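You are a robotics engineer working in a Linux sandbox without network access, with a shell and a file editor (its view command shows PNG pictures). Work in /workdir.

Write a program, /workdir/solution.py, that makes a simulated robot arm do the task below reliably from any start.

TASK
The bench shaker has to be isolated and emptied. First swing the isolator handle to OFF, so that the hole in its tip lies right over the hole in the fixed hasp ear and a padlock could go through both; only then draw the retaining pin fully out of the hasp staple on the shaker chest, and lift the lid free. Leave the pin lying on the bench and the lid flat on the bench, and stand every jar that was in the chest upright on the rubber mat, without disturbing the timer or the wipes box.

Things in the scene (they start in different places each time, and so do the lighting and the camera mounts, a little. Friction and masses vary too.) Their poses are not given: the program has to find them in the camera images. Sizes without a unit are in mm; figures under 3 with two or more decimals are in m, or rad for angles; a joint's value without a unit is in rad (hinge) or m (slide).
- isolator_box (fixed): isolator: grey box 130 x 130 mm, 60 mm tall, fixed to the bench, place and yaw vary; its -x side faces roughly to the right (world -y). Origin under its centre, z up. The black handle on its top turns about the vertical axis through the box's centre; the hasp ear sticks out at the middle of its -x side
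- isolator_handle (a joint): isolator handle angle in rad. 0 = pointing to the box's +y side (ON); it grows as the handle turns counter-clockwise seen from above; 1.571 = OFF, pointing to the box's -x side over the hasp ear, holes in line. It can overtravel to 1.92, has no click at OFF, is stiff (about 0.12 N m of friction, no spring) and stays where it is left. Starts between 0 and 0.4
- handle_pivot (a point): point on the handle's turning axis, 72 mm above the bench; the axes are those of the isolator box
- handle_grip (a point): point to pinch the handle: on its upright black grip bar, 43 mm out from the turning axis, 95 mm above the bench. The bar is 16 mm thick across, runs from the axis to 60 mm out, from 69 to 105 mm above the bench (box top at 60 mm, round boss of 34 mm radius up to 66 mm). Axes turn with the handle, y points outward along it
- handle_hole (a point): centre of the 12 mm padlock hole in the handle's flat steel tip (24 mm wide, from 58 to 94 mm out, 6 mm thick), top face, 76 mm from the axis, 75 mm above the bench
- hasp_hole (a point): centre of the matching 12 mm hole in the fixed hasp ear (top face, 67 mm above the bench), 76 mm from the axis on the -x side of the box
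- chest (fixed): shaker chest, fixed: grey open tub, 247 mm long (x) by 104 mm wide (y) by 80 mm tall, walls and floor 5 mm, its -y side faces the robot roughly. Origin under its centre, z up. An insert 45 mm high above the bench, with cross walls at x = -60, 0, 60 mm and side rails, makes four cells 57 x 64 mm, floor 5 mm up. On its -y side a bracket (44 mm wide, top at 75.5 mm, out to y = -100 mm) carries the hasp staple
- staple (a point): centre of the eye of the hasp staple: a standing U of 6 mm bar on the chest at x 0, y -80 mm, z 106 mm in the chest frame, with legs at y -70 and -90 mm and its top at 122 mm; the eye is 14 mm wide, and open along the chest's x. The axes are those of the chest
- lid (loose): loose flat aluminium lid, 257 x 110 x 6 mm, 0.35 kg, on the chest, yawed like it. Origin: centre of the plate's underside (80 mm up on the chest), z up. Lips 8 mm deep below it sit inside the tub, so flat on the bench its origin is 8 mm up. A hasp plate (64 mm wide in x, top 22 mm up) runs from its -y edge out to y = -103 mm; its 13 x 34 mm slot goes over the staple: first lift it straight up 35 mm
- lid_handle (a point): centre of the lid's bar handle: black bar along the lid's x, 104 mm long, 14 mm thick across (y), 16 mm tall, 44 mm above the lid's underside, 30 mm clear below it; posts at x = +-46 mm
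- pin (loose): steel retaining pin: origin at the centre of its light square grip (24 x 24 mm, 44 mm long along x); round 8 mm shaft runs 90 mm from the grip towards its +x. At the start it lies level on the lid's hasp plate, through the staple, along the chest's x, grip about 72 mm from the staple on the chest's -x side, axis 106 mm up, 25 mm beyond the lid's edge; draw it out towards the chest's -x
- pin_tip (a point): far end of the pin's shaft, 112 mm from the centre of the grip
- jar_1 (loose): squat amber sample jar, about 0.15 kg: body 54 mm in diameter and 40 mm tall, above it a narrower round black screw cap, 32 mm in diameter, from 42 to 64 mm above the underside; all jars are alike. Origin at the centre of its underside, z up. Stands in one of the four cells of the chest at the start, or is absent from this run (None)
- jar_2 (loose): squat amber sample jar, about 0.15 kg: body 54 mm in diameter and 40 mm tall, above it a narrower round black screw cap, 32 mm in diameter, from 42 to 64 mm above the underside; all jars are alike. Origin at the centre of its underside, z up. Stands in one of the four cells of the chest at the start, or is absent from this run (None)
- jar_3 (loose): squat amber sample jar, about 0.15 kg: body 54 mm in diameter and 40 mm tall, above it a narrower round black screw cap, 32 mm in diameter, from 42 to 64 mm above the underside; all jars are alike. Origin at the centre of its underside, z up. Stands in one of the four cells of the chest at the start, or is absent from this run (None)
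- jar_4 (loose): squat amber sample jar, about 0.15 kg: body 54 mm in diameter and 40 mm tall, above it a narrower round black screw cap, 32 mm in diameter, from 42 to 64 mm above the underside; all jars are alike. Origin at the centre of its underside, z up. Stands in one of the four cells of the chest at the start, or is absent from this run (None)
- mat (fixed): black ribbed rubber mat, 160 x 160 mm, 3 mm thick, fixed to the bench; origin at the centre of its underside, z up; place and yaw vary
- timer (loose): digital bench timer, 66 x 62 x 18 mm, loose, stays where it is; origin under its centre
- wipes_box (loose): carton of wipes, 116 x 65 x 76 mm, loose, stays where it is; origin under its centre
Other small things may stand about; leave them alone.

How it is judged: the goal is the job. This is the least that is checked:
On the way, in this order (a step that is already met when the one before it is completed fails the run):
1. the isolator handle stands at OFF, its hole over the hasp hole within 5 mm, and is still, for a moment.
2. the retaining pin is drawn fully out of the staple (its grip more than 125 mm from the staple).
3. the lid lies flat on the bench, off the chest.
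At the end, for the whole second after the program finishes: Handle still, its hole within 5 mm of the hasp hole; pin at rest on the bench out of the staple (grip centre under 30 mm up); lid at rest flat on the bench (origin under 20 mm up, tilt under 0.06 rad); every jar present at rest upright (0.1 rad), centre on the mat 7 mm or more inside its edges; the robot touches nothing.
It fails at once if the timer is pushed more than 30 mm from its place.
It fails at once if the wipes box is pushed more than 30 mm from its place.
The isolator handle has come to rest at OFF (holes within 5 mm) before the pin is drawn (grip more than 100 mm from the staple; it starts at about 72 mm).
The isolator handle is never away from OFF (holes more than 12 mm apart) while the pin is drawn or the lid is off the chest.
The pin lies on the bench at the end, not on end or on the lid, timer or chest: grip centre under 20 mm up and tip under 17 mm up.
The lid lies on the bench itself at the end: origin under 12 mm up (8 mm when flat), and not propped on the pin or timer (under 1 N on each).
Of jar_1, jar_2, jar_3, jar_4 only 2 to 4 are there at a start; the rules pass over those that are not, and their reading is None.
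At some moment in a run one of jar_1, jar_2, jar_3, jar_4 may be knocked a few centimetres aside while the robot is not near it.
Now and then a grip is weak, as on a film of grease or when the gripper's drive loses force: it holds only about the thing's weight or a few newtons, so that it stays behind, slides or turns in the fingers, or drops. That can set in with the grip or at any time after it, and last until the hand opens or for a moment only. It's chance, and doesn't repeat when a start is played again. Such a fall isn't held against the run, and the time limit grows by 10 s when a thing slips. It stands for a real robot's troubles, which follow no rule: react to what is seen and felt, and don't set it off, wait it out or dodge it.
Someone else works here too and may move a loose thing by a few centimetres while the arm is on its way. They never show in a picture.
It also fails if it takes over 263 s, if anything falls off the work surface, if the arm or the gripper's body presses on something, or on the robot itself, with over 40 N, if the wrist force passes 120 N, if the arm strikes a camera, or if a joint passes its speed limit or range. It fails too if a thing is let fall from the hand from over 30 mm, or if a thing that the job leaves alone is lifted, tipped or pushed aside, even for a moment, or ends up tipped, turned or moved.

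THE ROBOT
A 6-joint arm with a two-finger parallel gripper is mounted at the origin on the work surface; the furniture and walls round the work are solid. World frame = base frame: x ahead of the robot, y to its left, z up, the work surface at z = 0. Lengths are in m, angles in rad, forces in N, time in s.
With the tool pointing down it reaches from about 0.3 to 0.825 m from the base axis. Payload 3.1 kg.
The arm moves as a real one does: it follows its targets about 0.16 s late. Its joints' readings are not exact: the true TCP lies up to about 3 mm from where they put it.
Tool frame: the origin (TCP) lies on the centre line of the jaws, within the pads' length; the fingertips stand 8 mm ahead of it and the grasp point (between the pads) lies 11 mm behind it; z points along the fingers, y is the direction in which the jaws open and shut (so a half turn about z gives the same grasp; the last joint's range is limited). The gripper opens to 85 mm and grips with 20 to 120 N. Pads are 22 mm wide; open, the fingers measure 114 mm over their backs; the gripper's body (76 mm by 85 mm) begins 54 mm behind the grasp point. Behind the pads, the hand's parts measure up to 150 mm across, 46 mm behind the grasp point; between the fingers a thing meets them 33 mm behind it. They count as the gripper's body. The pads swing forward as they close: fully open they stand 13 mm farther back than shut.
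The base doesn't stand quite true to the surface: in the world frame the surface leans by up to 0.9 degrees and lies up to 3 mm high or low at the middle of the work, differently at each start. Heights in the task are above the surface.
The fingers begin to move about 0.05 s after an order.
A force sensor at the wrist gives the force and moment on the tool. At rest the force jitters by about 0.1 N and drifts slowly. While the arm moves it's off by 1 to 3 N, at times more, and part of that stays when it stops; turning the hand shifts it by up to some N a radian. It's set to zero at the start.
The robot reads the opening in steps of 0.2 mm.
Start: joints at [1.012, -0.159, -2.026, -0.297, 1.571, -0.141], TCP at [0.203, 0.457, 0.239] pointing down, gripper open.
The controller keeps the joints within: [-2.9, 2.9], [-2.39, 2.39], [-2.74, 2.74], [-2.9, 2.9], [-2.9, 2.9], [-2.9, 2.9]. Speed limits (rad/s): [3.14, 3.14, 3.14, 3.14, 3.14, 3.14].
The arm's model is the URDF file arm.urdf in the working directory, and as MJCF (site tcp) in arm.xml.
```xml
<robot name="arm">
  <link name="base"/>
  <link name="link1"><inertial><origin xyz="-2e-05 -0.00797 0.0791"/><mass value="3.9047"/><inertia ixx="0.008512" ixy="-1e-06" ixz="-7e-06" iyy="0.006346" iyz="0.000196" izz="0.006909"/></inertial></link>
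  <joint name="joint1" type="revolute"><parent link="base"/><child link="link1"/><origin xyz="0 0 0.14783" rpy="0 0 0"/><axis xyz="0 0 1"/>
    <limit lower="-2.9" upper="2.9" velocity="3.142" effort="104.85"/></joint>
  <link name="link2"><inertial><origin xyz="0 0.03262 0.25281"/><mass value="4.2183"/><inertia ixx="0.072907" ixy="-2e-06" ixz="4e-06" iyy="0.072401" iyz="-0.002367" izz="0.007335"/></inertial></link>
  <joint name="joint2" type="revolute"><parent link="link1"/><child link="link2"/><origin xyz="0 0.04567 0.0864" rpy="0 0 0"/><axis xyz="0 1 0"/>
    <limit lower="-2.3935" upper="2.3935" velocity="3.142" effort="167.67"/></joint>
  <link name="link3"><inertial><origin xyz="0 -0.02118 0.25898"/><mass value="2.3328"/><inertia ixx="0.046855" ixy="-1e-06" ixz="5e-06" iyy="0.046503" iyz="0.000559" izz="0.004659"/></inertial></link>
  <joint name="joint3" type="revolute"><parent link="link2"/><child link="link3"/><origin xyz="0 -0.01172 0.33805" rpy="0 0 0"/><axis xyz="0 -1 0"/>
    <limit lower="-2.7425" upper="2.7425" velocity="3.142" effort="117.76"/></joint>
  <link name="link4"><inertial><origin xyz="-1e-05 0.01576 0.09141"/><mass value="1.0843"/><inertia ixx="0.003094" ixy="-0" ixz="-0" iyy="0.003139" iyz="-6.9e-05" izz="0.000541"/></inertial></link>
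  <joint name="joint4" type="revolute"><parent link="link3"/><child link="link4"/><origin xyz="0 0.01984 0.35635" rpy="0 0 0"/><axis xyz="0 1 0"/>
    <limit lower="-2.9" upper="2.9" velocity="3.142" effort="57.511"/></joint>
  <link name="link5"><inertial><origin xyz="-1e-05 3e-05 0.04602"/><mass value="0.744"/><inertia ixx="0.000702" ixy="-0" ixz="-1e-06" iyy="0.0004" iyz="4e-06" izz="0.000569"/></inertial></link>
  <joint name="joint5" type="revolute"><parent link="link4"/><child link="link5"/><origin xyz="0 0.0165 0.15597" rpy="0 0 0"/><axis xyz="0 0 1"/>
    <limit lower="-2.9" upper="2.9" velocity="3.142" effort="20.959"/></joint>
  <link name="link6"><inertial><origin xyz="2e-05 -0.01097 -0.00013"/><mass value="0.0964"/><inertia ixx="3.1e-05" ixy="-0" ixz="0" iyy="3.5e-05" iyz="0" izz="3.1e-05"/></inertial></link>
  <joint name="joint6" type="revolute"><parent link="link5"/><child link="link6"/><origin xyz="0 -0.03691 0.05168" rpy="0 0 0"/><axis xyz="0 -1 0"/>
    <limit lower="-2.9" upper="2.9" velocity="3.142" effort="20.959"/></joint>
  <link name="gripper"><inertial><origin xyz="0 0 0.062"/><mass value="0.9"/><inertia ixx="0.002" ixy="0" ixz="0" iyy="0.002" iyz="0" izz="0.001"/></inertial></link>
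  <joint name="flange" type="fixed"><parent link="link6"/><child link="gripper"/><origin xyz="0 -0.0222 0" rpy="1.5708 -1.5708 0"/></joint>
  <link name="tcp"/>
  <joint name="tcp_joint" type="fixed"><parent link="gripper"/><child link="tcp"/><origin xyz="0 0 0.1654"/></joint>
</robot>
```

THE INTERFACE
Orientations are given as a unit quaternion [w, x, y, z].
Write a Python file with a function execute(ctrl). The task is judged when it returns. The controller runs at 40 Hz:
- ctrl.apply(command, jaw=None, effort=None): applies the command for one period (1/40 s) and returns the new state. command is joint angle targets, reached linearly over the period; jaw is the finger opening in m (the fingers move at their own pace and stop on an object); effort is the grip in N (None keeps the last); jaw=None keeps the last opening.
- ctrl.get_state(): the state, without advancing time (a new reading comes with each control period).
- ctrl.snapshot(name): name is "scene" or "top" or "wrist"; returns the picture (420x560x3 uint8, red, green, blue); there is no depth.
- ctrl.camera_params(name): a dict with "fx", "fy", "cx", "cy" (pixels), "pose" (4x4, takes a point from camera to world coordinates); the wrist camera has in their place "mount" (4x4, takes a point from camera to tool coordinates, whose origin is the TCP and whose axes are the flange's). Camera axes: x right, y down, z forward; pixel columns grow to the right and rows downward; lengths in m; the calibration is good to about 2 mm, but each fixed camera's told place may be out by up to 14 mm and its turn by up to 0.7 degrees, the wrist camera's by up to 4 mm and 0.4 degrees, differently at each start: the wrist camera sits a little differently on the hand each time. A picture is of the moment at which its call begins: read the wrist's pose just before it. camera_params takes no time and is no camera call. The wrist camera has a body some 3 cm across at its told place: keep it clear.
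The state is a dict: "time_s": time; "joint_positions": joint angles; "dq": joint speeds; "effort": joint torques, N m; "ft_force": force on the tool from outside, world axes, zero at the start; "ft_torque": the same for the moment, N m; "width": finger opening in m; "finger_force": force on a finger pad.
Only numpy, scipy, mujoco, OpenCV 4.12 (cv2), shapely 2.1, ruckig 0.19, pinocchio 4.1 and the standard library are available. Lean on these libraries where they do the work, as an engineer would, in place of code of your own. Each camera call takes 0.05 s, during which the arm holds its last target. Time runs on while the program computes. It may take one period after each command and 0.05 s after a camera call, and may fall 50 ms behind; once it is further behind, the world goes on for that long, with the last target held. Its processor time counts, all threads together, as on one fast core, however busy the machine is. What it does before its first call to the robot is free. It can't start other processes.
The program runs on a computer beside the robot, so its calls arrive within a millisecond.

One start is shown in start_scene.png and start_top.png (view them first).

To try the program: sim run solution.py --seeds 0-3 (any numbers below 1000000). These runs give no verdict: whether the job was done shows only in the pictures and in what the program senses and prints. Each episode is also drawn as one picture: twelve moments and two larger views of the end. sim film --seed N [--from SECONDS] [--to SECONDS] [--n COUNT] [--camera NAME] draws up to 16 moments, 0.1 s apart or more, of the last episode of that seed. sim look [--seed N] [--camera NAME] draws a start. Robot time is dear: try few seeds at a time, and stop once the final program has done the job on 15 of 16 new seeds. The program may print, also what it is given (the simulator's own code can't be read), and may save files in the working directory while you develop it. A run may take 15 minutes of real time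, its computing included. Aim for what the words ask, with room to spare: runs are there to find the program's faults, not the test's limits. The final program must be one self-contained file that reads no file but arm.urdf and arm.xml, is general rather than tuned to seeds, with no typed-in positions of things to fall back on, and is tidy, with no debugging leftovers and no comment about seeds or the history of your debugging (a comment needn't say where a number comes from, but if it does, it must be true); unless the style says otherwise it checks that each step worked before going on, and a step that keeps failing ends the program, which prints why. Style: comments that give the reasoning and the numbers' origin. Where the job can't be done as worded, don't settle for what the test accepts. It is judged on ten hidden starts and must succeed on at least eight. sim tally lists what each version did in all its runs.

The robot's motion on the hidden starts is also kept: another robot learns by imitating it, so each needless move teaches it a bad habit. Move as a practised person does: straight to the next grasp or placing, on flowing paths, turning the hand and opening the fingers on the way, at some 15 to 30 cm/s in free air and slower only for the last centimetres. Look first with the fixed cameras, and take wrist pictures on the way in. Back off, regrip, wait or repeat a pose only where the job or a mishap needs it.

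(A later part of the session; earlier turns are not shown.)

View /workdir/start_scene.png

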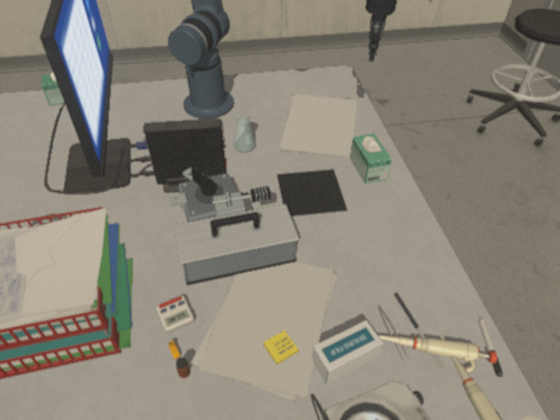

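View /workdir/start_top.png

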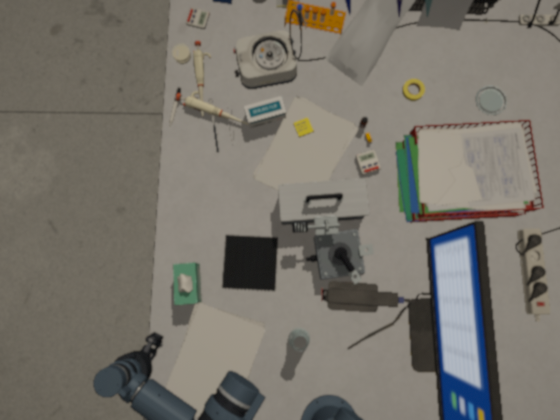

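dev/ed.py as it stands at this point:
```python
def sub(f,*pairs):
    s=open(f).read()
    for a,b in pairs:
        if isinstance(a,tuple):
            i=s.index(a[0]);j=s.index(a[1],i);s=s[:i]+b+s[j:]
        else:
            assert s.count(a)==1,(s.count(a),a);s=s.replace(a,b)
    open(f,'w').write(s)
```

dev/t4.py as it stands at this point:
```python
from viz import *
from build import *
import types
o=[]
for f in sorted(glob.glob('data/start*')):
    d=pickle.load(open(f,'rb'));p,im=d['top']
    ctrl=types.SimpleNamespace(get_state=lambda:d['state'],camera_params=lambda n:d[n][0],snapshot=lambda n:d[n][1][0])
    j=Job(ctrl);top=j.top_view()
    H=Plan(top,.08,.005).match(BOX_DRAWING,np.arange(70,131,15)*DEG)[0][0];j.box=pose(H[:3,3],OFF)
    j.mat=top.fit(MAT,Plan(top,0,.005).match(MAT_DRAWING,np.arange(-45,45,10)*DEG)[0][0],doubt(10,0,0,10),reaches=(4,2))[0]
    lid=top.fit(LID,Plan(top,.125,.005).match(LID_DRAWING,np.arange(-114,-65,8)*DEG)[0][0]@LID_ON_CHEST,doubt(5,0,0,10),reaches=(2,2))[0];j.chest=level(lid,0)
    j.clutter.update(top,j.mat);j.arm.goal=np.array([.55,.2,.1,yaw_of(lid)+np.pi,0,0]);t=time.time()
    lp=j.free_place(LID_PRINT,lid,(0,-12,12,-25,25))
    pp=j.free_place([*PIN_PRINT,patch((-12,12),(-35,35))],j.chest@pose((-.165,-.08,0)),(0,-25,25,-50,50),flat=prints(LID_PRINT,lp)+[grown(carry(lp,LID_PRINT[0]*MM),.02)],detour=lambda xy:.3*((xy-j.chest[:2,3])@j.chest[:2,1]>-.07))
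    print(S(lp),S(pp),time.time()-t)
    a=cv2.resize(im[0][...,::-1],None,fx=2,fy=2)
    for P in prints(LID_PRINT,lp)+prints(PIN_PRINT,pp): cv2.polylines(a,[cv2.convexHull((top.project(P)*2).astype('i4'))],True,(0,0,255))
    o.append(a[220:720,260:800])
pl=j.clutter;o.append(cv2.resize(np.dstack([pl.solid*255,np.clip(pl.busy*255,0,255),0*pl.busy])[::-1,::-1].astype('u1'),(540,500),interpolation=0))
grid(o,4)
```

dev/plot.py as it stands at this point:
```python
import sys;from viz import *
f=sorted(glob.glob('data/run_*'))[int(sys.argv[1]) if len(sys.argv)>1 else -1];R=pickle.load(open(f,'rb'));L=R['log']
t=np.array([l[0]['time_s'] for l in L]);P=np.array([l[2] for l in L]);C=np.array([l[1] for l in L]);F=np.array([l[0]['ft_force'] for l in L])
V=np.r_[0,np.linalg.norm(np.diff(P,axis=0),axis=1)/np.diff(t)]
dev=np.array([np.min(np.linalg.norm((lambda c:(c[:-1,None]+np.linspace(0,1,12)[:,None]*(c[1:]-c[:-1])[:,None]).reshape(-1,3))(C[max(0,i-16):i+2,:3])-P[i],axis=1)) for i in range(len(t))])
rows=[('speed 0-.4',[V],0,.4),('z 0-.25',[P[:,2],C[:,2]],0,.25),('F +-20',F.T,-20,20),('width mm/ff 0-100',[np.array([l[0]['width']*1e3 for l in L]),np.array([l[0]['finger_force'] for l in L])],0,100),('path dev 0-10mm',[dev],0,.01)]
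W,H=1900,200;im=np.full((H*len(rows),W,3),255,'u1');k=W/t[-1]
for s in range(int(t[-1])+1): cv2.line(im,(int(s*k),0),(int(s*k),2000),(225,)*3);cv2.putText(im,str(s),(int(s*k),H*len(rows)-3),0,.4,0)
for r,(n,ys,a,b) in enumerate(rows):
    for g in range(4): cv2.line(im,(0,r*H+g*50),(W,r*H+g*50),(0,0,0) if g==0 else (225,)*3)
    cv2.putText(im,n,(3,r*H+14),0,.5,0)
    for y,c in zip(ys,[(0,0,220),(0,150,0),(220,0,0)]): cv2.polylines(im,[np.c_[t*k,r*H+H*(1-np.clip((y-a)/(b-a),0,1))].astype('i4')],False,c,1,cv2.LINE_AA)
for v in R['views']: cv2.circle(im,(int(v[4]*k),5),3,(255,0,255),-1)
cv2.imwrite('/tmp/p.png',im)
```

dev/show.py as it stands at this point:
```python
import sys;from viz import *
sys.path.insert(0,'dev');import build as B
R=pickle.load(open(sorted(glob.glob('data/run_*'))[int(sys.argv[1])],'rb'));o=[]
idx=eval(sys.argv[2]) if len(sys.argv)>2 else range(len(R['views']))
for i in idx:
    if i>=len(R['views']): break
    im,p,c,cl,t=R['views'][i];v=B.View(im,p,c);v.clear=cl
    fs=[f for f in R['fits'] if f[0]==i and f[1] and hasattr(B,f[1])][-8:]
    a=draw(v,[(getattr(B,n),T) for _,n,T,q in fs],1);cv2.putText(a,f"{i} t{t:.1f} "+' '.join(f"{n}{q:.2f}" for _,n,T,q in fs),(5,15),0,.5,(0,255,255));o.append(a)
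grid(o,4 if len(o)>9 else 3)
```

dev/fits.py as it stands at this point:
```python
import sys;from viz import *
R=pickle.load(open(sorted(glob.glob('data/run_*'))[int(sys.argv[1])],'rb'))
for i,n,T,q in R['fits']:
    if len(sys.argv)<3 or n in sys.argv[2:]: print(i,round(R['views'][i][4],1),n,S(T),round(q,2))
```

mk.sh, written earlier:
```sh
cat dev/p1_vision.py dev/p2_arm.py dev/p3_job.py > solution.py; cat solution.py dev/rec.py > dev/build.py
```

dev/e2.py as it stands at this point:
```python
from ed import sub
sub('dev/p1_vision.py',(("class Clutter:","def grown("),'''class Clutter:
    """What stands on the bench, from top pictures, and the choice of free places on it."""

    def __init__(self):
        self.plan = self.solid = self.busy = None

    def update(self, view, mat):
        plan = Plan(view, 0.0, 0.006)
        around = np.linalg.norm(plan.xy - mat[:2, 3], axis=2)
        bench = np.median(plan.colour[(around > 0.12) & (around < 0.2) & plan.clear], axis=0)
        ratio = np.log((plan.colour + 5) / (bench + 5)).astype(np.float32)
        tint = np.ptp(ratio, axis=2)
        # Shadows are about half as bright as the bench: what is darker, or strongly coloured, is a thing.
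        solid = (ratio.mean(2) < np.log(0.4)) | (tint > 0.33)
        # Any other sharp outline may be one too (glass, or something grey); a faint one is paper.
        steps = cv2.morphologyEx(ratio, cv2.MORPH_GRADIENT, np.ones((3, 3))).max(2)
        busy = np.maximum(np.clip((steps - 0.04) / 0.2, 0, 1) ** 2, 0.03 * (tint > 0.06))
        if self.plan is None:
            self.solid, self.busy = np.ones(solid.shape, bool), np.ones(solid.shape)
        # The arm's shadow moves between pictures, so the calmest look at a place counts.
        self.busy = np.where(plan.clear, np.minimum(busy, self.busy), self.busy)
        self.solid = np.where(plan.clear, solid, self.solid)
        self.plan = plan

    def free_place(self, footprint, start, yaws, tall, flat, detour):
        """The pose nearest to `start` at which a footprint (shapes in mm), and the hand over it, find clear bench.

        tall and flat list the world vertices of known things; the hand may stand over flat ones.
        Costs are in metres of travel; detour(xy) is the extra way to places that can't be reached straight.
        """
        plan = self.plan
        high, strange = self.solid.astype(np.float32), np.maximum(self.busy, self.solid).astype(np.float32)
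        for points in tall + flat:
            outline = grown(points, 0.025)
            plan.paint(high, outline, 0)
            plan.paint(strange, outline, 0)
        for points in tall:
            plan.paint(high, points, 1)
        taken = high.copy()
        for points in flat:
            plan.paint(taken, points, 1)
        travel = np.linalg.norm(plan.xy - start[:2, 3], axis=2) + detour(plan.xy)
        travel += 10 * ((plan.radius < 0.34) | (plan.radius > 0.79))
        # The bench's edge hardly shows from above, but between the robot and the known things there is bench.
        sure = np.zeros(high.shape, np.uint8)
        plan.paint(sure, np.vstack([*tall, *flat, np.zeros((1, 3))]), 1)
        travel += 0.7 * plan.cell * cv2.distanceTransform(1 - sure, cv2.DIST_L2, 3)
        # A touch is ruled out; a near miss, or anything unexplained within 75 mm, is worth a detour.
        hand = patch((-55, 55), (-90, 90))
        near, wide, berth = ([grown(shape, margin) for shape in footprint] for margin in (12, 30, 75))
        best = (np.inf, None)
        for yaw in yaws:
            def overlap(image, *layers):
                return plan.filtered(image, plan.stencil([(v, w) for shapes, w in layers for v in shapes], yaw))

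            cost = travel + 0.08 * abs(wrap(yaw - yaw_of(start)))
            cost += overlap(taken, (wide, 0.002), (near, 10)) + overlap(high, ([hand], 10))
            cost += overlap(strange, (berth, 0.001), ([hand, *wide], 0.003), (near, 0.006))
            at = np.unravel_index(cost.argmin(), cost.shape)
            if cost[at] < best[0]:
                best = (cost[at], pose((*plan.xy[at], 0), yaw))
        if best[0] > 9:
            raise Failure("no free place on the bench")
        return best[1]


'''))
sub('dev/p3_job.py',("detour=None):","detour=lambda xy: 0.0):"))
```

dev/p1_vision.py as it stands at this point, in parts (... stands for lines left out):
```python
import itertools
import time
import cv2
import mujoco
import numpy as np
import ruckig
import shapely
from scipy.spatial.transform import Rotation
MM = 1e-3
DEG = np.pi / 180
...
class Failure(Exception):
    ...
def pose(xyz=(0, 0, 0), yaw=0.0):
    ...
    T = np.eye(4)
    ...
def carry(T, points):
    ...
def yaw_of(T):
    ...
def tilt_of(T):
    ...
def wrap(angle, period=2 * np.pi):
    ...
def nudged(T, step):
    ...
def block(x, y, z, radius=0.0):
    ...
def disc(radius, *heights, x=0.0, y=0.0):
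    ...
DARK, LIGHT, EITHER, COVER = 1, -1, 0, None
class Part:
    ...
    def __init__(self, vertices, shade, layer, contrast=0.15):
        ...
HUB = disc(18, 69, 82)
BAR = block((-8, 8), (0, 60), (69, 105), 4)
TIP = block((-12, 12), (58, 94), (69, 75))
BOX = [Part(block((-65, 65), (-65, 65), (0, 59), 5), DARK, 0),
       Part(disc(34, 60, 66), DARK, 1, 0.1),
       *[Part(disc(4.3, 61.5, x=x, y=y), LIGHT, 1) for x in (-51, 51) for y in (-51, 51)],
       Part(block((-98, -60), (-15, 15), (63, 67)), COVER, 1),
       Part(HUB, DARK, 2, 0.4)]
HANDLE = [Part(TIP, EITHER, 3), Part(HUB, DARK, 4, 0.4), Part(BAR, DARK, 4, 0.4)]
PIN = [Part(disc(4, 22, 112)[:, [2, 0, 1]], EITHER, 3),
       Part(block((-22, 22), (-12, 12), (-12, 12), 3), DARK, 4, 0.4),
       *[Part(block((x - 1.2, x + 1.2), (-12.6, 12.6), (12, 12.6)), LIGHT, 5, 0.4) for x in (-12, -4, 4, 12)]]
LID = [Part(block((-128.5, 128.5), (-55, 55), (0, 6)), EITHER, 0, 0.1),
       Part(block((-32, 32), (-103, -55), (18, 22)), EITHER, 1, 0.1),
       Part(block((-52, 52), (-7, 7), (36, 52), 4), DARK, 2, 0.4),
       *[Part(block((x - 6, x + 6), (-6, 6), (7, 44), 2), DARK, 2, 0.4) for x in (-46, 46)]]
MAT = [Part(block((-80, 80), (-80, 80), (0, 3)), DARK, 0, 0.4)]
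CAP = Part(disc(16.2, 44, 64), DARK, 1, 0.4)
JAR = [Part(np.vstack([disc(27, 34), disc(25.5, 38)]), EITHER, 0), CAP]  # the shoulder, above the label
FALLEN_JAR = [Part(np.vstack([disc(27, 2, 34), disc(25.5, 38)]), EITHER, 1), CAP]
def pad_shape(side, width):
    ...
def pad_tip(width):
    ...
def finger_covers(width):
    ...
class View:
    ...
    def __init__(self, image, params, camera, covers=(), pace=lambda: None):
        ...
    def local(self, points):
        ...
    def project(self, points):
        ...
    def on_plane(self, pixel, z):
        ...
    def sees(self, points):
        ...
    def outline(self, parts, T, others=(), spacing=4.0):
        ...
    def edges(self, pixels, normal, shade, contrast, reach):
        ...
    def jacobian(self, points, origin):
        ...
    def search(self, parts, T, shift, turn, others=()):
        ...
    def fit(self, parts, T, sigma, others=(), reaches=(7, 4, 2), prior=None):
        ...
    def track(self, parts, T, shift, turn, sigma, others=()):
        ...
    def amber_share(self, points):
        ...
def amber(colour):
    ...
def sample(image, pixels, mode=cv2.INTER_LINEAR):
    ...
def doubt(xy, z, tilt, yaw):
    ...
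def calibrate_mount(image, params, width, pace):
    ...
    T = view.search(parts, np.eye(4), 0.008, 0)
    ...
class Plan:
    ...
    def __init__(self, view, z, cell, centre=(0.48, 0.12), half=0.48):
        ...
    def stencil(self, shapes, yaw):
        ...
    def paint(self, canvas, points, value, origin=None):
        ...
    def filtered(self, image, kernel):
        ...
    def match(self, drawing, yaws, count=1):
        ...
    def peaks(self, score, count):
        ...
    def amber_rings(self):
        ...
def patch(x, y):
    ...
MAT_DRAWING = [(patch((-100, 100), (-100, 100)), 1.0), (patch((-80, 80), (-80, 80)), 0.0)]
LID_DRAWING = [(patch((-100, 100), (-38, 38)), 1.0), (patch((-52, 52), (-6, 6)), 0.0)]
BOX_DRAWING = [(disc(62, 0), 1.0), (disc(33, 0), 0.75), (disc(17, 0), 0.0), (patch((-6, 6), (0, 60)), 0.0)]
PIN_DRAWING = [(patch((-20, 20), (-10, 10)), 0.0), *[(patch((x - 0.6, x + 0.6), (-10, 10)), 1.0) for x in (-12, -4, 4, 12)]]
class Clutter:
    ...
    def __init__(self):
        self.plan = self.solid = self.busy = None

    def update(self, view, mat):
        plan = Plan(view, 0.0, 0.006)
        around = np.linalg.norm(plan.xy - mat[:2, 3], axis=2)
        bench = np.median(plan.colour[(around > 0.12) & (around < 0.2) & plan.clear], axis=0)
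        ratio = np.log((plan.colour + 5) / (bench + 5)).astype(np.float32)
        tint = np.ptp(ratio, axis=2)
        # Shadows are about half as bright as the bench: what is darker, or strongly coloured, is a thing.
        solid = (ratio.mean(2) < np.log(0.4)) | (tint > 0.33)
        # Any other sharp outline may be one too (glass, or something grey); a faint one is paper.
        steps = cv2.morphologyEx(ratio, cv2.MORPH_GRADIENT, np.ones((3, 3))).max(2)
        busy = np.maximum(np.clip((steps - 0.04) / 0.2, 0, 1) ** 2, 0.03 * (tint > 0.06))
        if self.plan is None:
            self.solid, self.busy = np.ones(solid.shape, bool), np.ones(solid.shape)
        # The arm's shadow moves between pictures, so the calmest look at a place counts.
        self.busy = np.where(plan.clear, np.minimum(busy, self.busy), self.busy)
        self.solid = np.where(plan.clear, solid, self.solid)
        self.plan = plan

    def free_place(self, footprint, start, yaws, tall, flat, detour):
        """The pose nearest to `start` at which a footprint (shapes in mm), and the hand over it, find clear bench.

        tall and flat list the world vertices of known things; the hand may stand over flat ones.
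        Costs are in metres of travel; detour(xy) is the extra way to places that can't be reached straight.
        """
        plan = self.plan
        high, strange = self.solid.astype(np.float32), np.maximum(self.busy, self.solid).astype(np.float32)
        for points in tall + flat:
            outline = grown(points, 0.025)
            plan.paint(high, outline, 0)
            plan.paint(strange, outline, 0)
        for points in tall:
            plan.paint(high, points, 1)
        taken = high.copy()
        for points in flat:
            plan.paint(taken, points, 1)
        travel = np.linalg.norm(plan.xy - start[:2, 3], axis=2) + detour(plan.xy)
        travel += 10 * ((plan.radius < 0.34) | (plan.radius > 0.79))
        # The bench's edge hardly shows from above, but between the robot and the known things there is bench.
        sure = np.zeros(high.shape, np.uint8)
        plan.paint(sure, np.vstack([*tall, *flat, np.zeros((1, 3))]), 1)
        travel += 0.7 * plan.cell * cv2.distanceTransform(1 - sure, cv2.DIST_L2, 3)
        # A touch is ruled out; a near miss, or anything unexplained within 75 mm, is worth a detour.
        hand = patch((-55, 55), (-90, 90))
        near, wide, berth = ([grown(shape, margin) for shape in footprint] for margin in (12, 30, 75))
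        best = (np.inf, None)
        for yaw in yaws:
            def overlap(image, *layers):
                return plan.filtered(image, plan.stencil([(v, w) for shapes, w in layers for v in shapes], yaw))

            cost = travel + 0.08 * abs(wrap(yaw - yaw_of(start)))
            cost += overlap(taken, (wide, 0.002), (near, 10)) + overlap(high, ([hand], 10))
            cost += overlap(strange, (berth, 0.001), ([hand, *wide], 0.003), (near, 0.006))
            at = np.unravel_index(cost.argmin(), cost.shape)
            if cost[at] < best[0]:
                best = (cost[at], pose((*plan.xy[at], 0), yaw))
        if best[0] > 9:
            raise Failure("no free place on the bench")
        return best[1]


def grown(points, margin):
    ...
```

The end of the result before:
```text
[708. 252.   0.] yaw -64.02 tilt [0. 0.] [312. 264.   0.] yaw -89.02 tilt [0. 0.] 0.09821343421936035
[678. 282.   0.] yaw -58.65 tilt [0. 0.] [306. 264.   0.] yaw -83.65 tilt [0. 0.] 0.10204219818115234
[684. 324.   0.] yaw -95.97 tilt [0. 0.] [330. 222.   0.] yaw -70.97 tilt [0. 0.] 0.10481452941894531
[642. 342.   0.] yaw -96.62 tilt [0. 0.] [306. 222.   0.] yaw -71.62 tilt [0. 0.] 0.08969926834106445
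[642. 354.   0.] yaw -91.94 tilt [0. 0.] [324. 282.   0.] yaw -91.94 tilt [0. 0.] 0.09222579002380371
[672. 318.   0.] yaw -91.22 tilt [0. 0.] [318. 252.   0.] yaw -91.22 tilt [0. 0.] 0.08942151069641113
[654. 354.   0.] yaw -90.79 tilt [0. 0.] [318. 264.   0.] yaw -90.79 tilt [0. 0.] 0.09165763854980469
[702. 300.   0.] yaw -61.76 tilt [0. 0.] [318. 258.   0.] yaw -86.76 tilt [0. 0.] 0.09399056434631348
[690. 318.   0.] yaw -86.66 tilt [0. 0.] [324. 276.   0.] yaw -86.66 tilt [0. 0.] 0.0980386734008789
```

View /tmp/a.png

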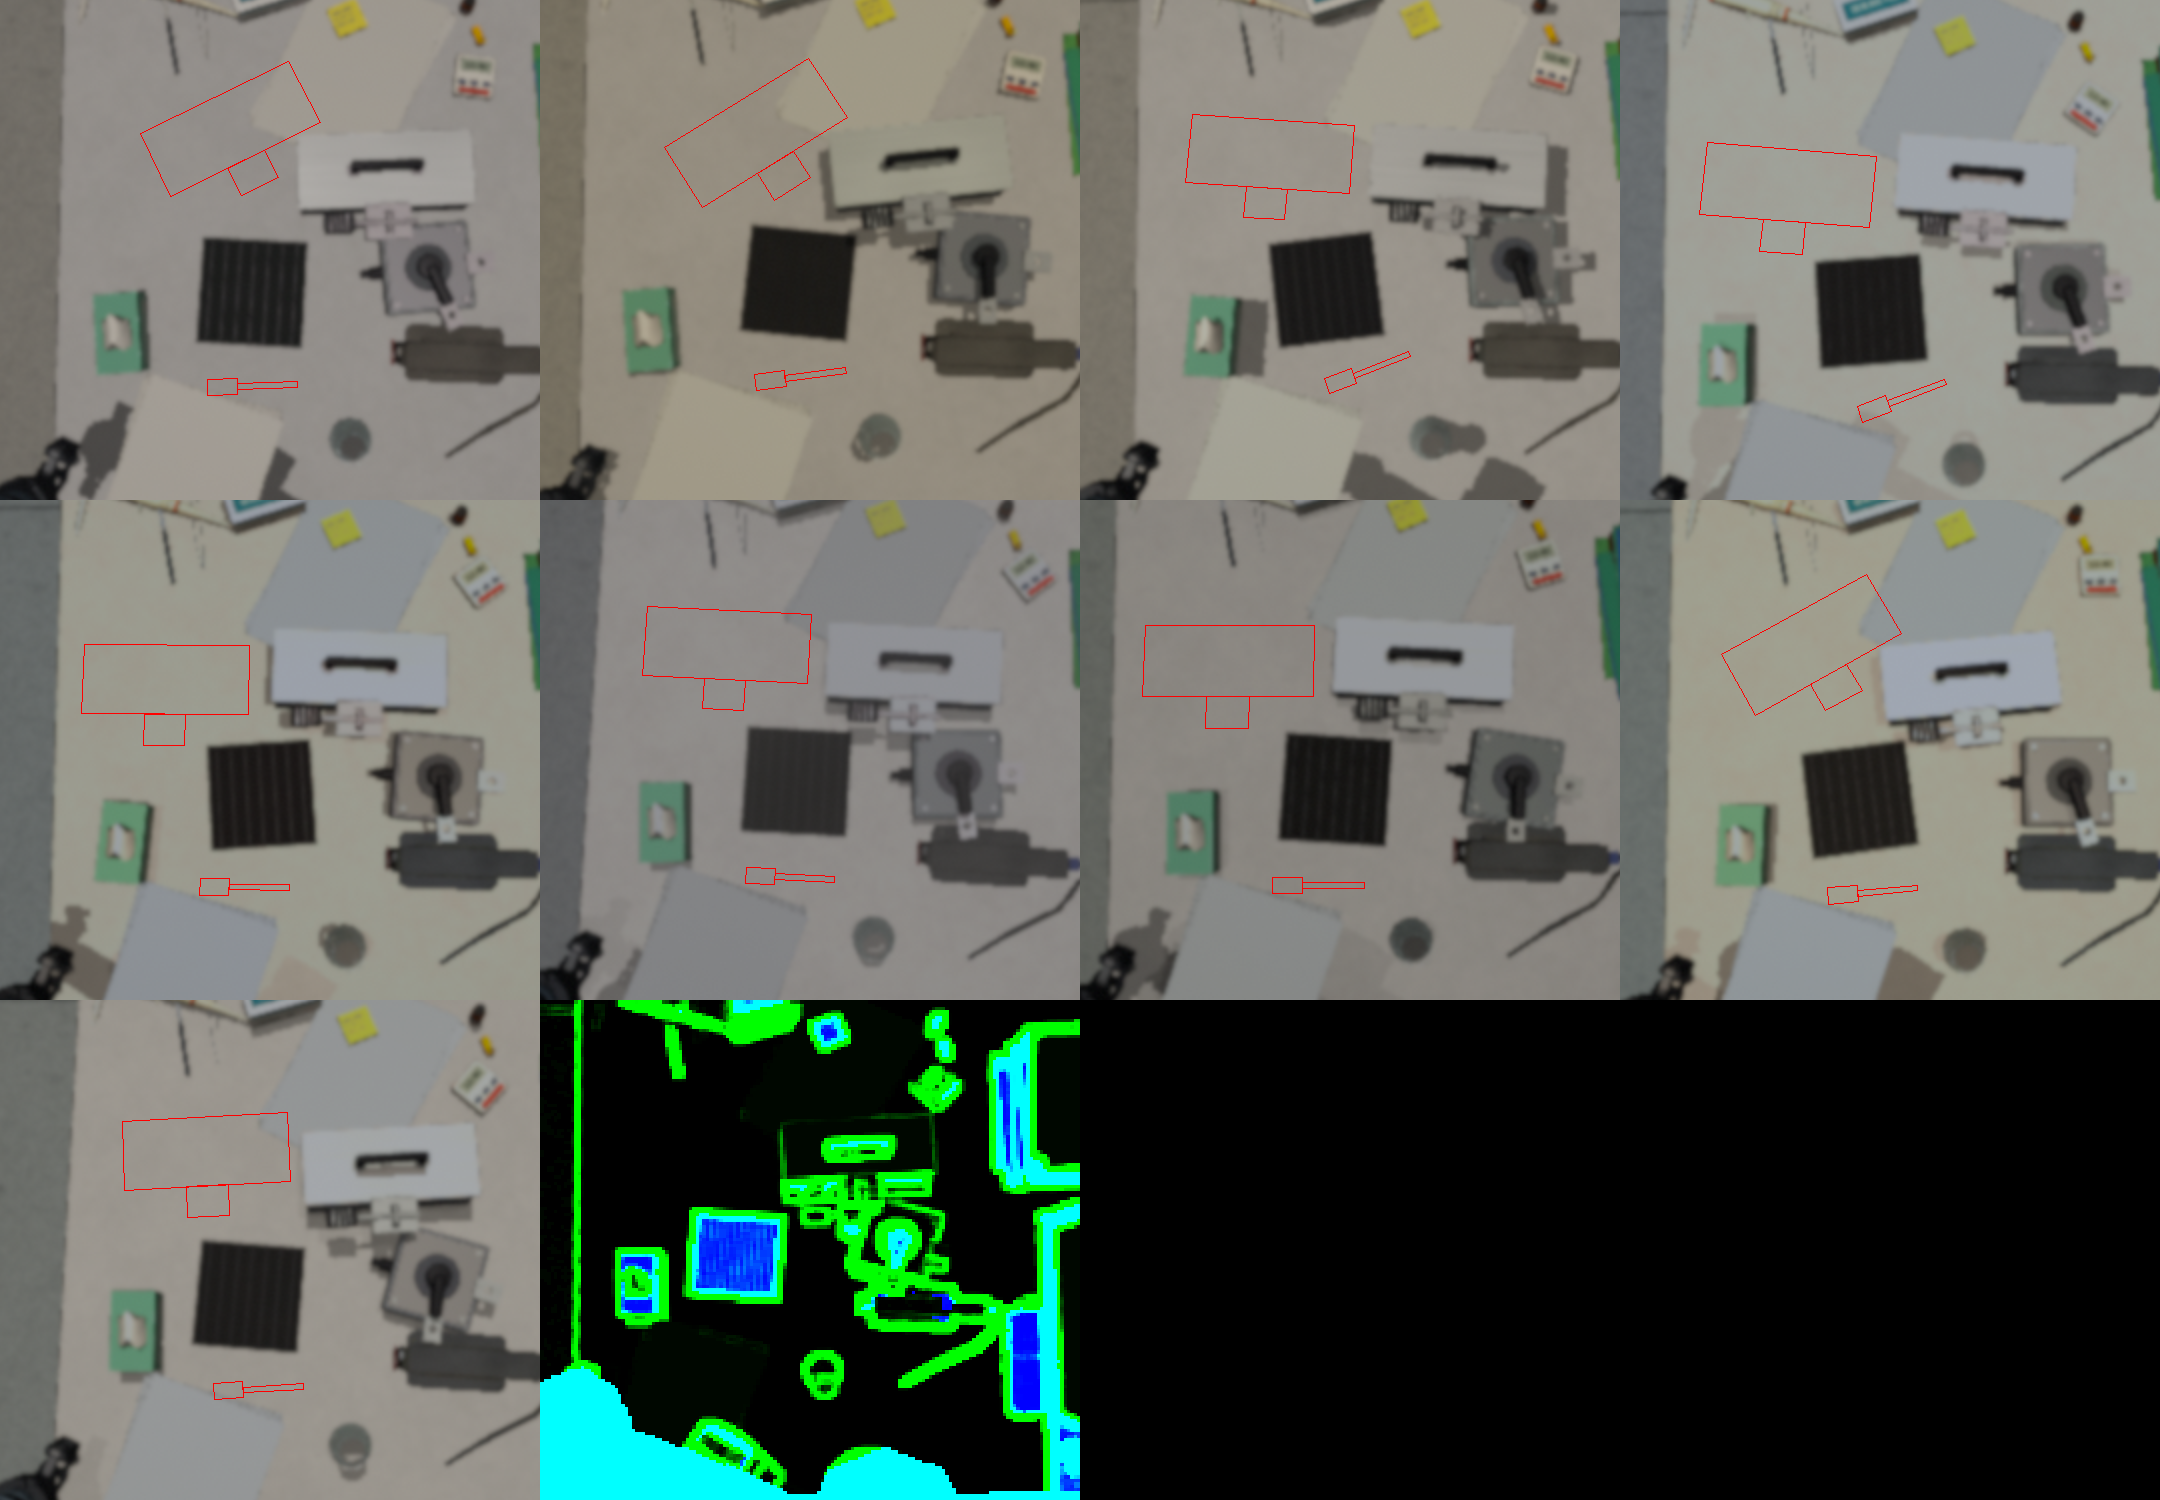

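```bash
cd /workdir; cat > dev/e3.py <<'E'
from ed import sub
sub('dev/p1_vision.py',
("        busy = np.maximum(np.clip((steps - 0.04) / 0.2, 0, 1) ** 2, 0.03 * (tint > 0.06))\n",""),
("self.plan = self.solid = self.busy = None","self.plan = self.solid = self.steps = None"),
("self.solid, self.busy = np.ones","self.solid, self.steps = np.ones"),
("self.busy = np.where(plan.clear, np.minimum(busy, self.busy), self.busy)","self.steps = np.where(plan.clear, np.minimum(steps, self.steps), self.steps)"),
("        # Any other sharp outline may be one too (glass, or something grey); a faint one is paper.\n",""),
("        high, strange = self.solid.astype(np.float32), np.maximum(self.busy, self.solid).astype(np.float32)\n",
'''        high = self.solid.astype(np.float32)
        # Any sharp outline may be a thing too (glass, or something grey); a faint one is the edge of a paper.
        strange = np.maximum(np.clip((self.steps - 0.04) / 0.2, 0, 1) ** 2, high).astype(np.float32)
        faint = np.clip((self.steps - 0.03) / 0.03, 0, 1).astype(np.float32)
'''),
('''            plan.paint(high, outline, 0)
            plan.paint(strange, outline, 0)
''','''            for unknown in (high, strange, faint):
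                plan.paint(unknown, outline, 0)
'''),("(12, 30, 75)","(16, 32, 75)"),
("([hand, *wide], 0.003), (near, 0.006))\n","([hand, *wide], 0.003), (near, 0.006))\n            cost += overlap(faint, (footprint, 0.004))\n"),
("travel + 0.08 *","travel + 0.15 *"))
E
python dev/e3.py; sh dev/mk.sh; sed -i 's/pl.busy/pl.steps*5/g' dev/t4.py; python dev/t4.py;  sim run dev/build.py --seeds 1; python dev/plot.py; python dev/show.py -1 'range(7,27)'; python dev/fits.py -1 HANDLE PIN LID JAR
```

View /tmp/a.png

View /tmp/p.png

```text
[660. 318.   0.] yaw -101.02 tilt [0. 0.] [312. 264.   0.] yaw -89.02 tilt [0. 0.] 0.1299436092376709
[636. 336.   0.] yaw -95.65 tilt [0. 0.] [312. 246.   0.] yaw -83.65 tilt [0. 0.] 0.10980010032653809
[684. 330.   0.] yaw -107.97 tilt [0. 0.] [330. 216.   0.] yaw -70.97 tilt [0. 0.] 0.10832858085632324
[642. 348.   0.] yaw -96.62 tilt [0. 0.] [252. 324.   0.] yaw -96.62 tilt [0. 0.] 0.1051173210144043
[642. 354.   0.] yaw -91.94 tilt [0. 0.] [318. 192.   0.] yaw -91.94 tilt [0. 0.] 0.11605310440063477
[642. 336.   0.] yaw -91.22 tilt [0. 0.] [324. 198.   0.] yaw -91.22 tilt [0. 0.] 0.11577248573303223
[654. 360.   0.] yaw -90.79 tilt [0. 0.] [324. 258.   0.] yaw -90.79 tilt [0. 0.] 0.11172103881835938
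[660. 348.   0.] yaw -98.76 tilt [0. 0.] [324. 192.   0.] yaw -86.76 tilt [0. 0.] 0.12342667579650879
[678. 342.   0.] yaw -111.66 tilt [0. 0.] [324. 198.   0.] yaw -86.66 tilt [0. 0.] 0.11510753631591797
seed 1: ran (36.98 s)
  peaks (forces smoothed over 0.04 s; joint_speed as a share of its limit): {'wrist_N': 17.55, 'joint_speed': 0.43}
  printed:
    27.925 ['[-33.8  39.6   4. ] '] 1
    35.175 ['[-33.5  39.2   4.3] ', '[-33.8 -31.5   4.2] '] 0
    data/run_1799227254.pkl t 35.675
seed 1 drawn, picture: /workdir/pics/film_14_1.png
1 run
0 0 LID [618.1   43.36  80.  ] yaw -83.65 tilt [ 0. -0.] 0.62
3 2.3 HANDLE [488.03 -69.13  -1.36] yaw 89.71 tilt [0.25 0.15] 0.6
4 3.1 HANDLE [488.16 -68.48  -1.1 ] yaw 89.20 tilt [0.5  0.14] 0.76
6 7.0 HANDLE [488.94 -69.1   -0.74] yaw 172.50 tilt [0.46 0.54] 0.61
7 8.2 LID [628.36  20.27  77.37] yaw -85.20 tilt [0.33 0.31] 0.65
7 8.2 PIN [543.34  85.96 103.76] yaw -85.31 tilt [0.14 0.22] 0.76
8 13.9 PIN [328.56 228.5   14.6 ] yaw -85.25 tilt [ 1.1  -4.18] 0.79
9 15.8 LID [628.56  21.04  77.56] yaw -85.69 tilt [0.95 1.66] 0.82
12 21.2 LID [648.09 319.6    5.19] yaw -97.63 tilt [1.09 0.36] 0.88
13 22.8 JAR [625.52  52.42   2.28] yaw -85.69 tilt [0. 0.] 0.75
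14 27.8 JAR [431.04 244.32   2.22] yaw -0.00 tilt [0. 0.] 0.46
14 27.8 JAR [403.91 280.53   1.05] yaw 0.00 tilt [-0. -0.] 0.08
14 27.8 JAR [433.79 276.68   1.07] yaw -0.00 tilt [ 0. -0.] 0.09
15 29.5 JAR [627.71  -8.22   2.49] yaw -85.69 tilt [0. 0.] 0.77
16 32.5 JAR [435.15 241.39   1.23] yaw 0.00 tilt [0. 0.] 0.54
17 35.0 JAR [431.28 243.88   2.58] yaw 0.00 tilt [0. 0.] 0.57
17 35.0 JAR [421.93 173.86   2.49] yaw 0.00 tilt [0. 0.] 0.56
17 35.0 JAR [401.08 215.58   1.03] yaw 0.00 tilt [ 0. -0.] 0.13
17 35.0 JAR [452.56 209.37   1.02] yaw 0.00 tilt [-0. -0.] 0.13
17 35.0 JAR [409.47 258.69   0.75] yaw -0.00 tilt [0. 0.] 0.09
17 35.0 JAR [432.63 286.1    1.04] yaw -0.00 tilt [-0. -0.] 0.09
```

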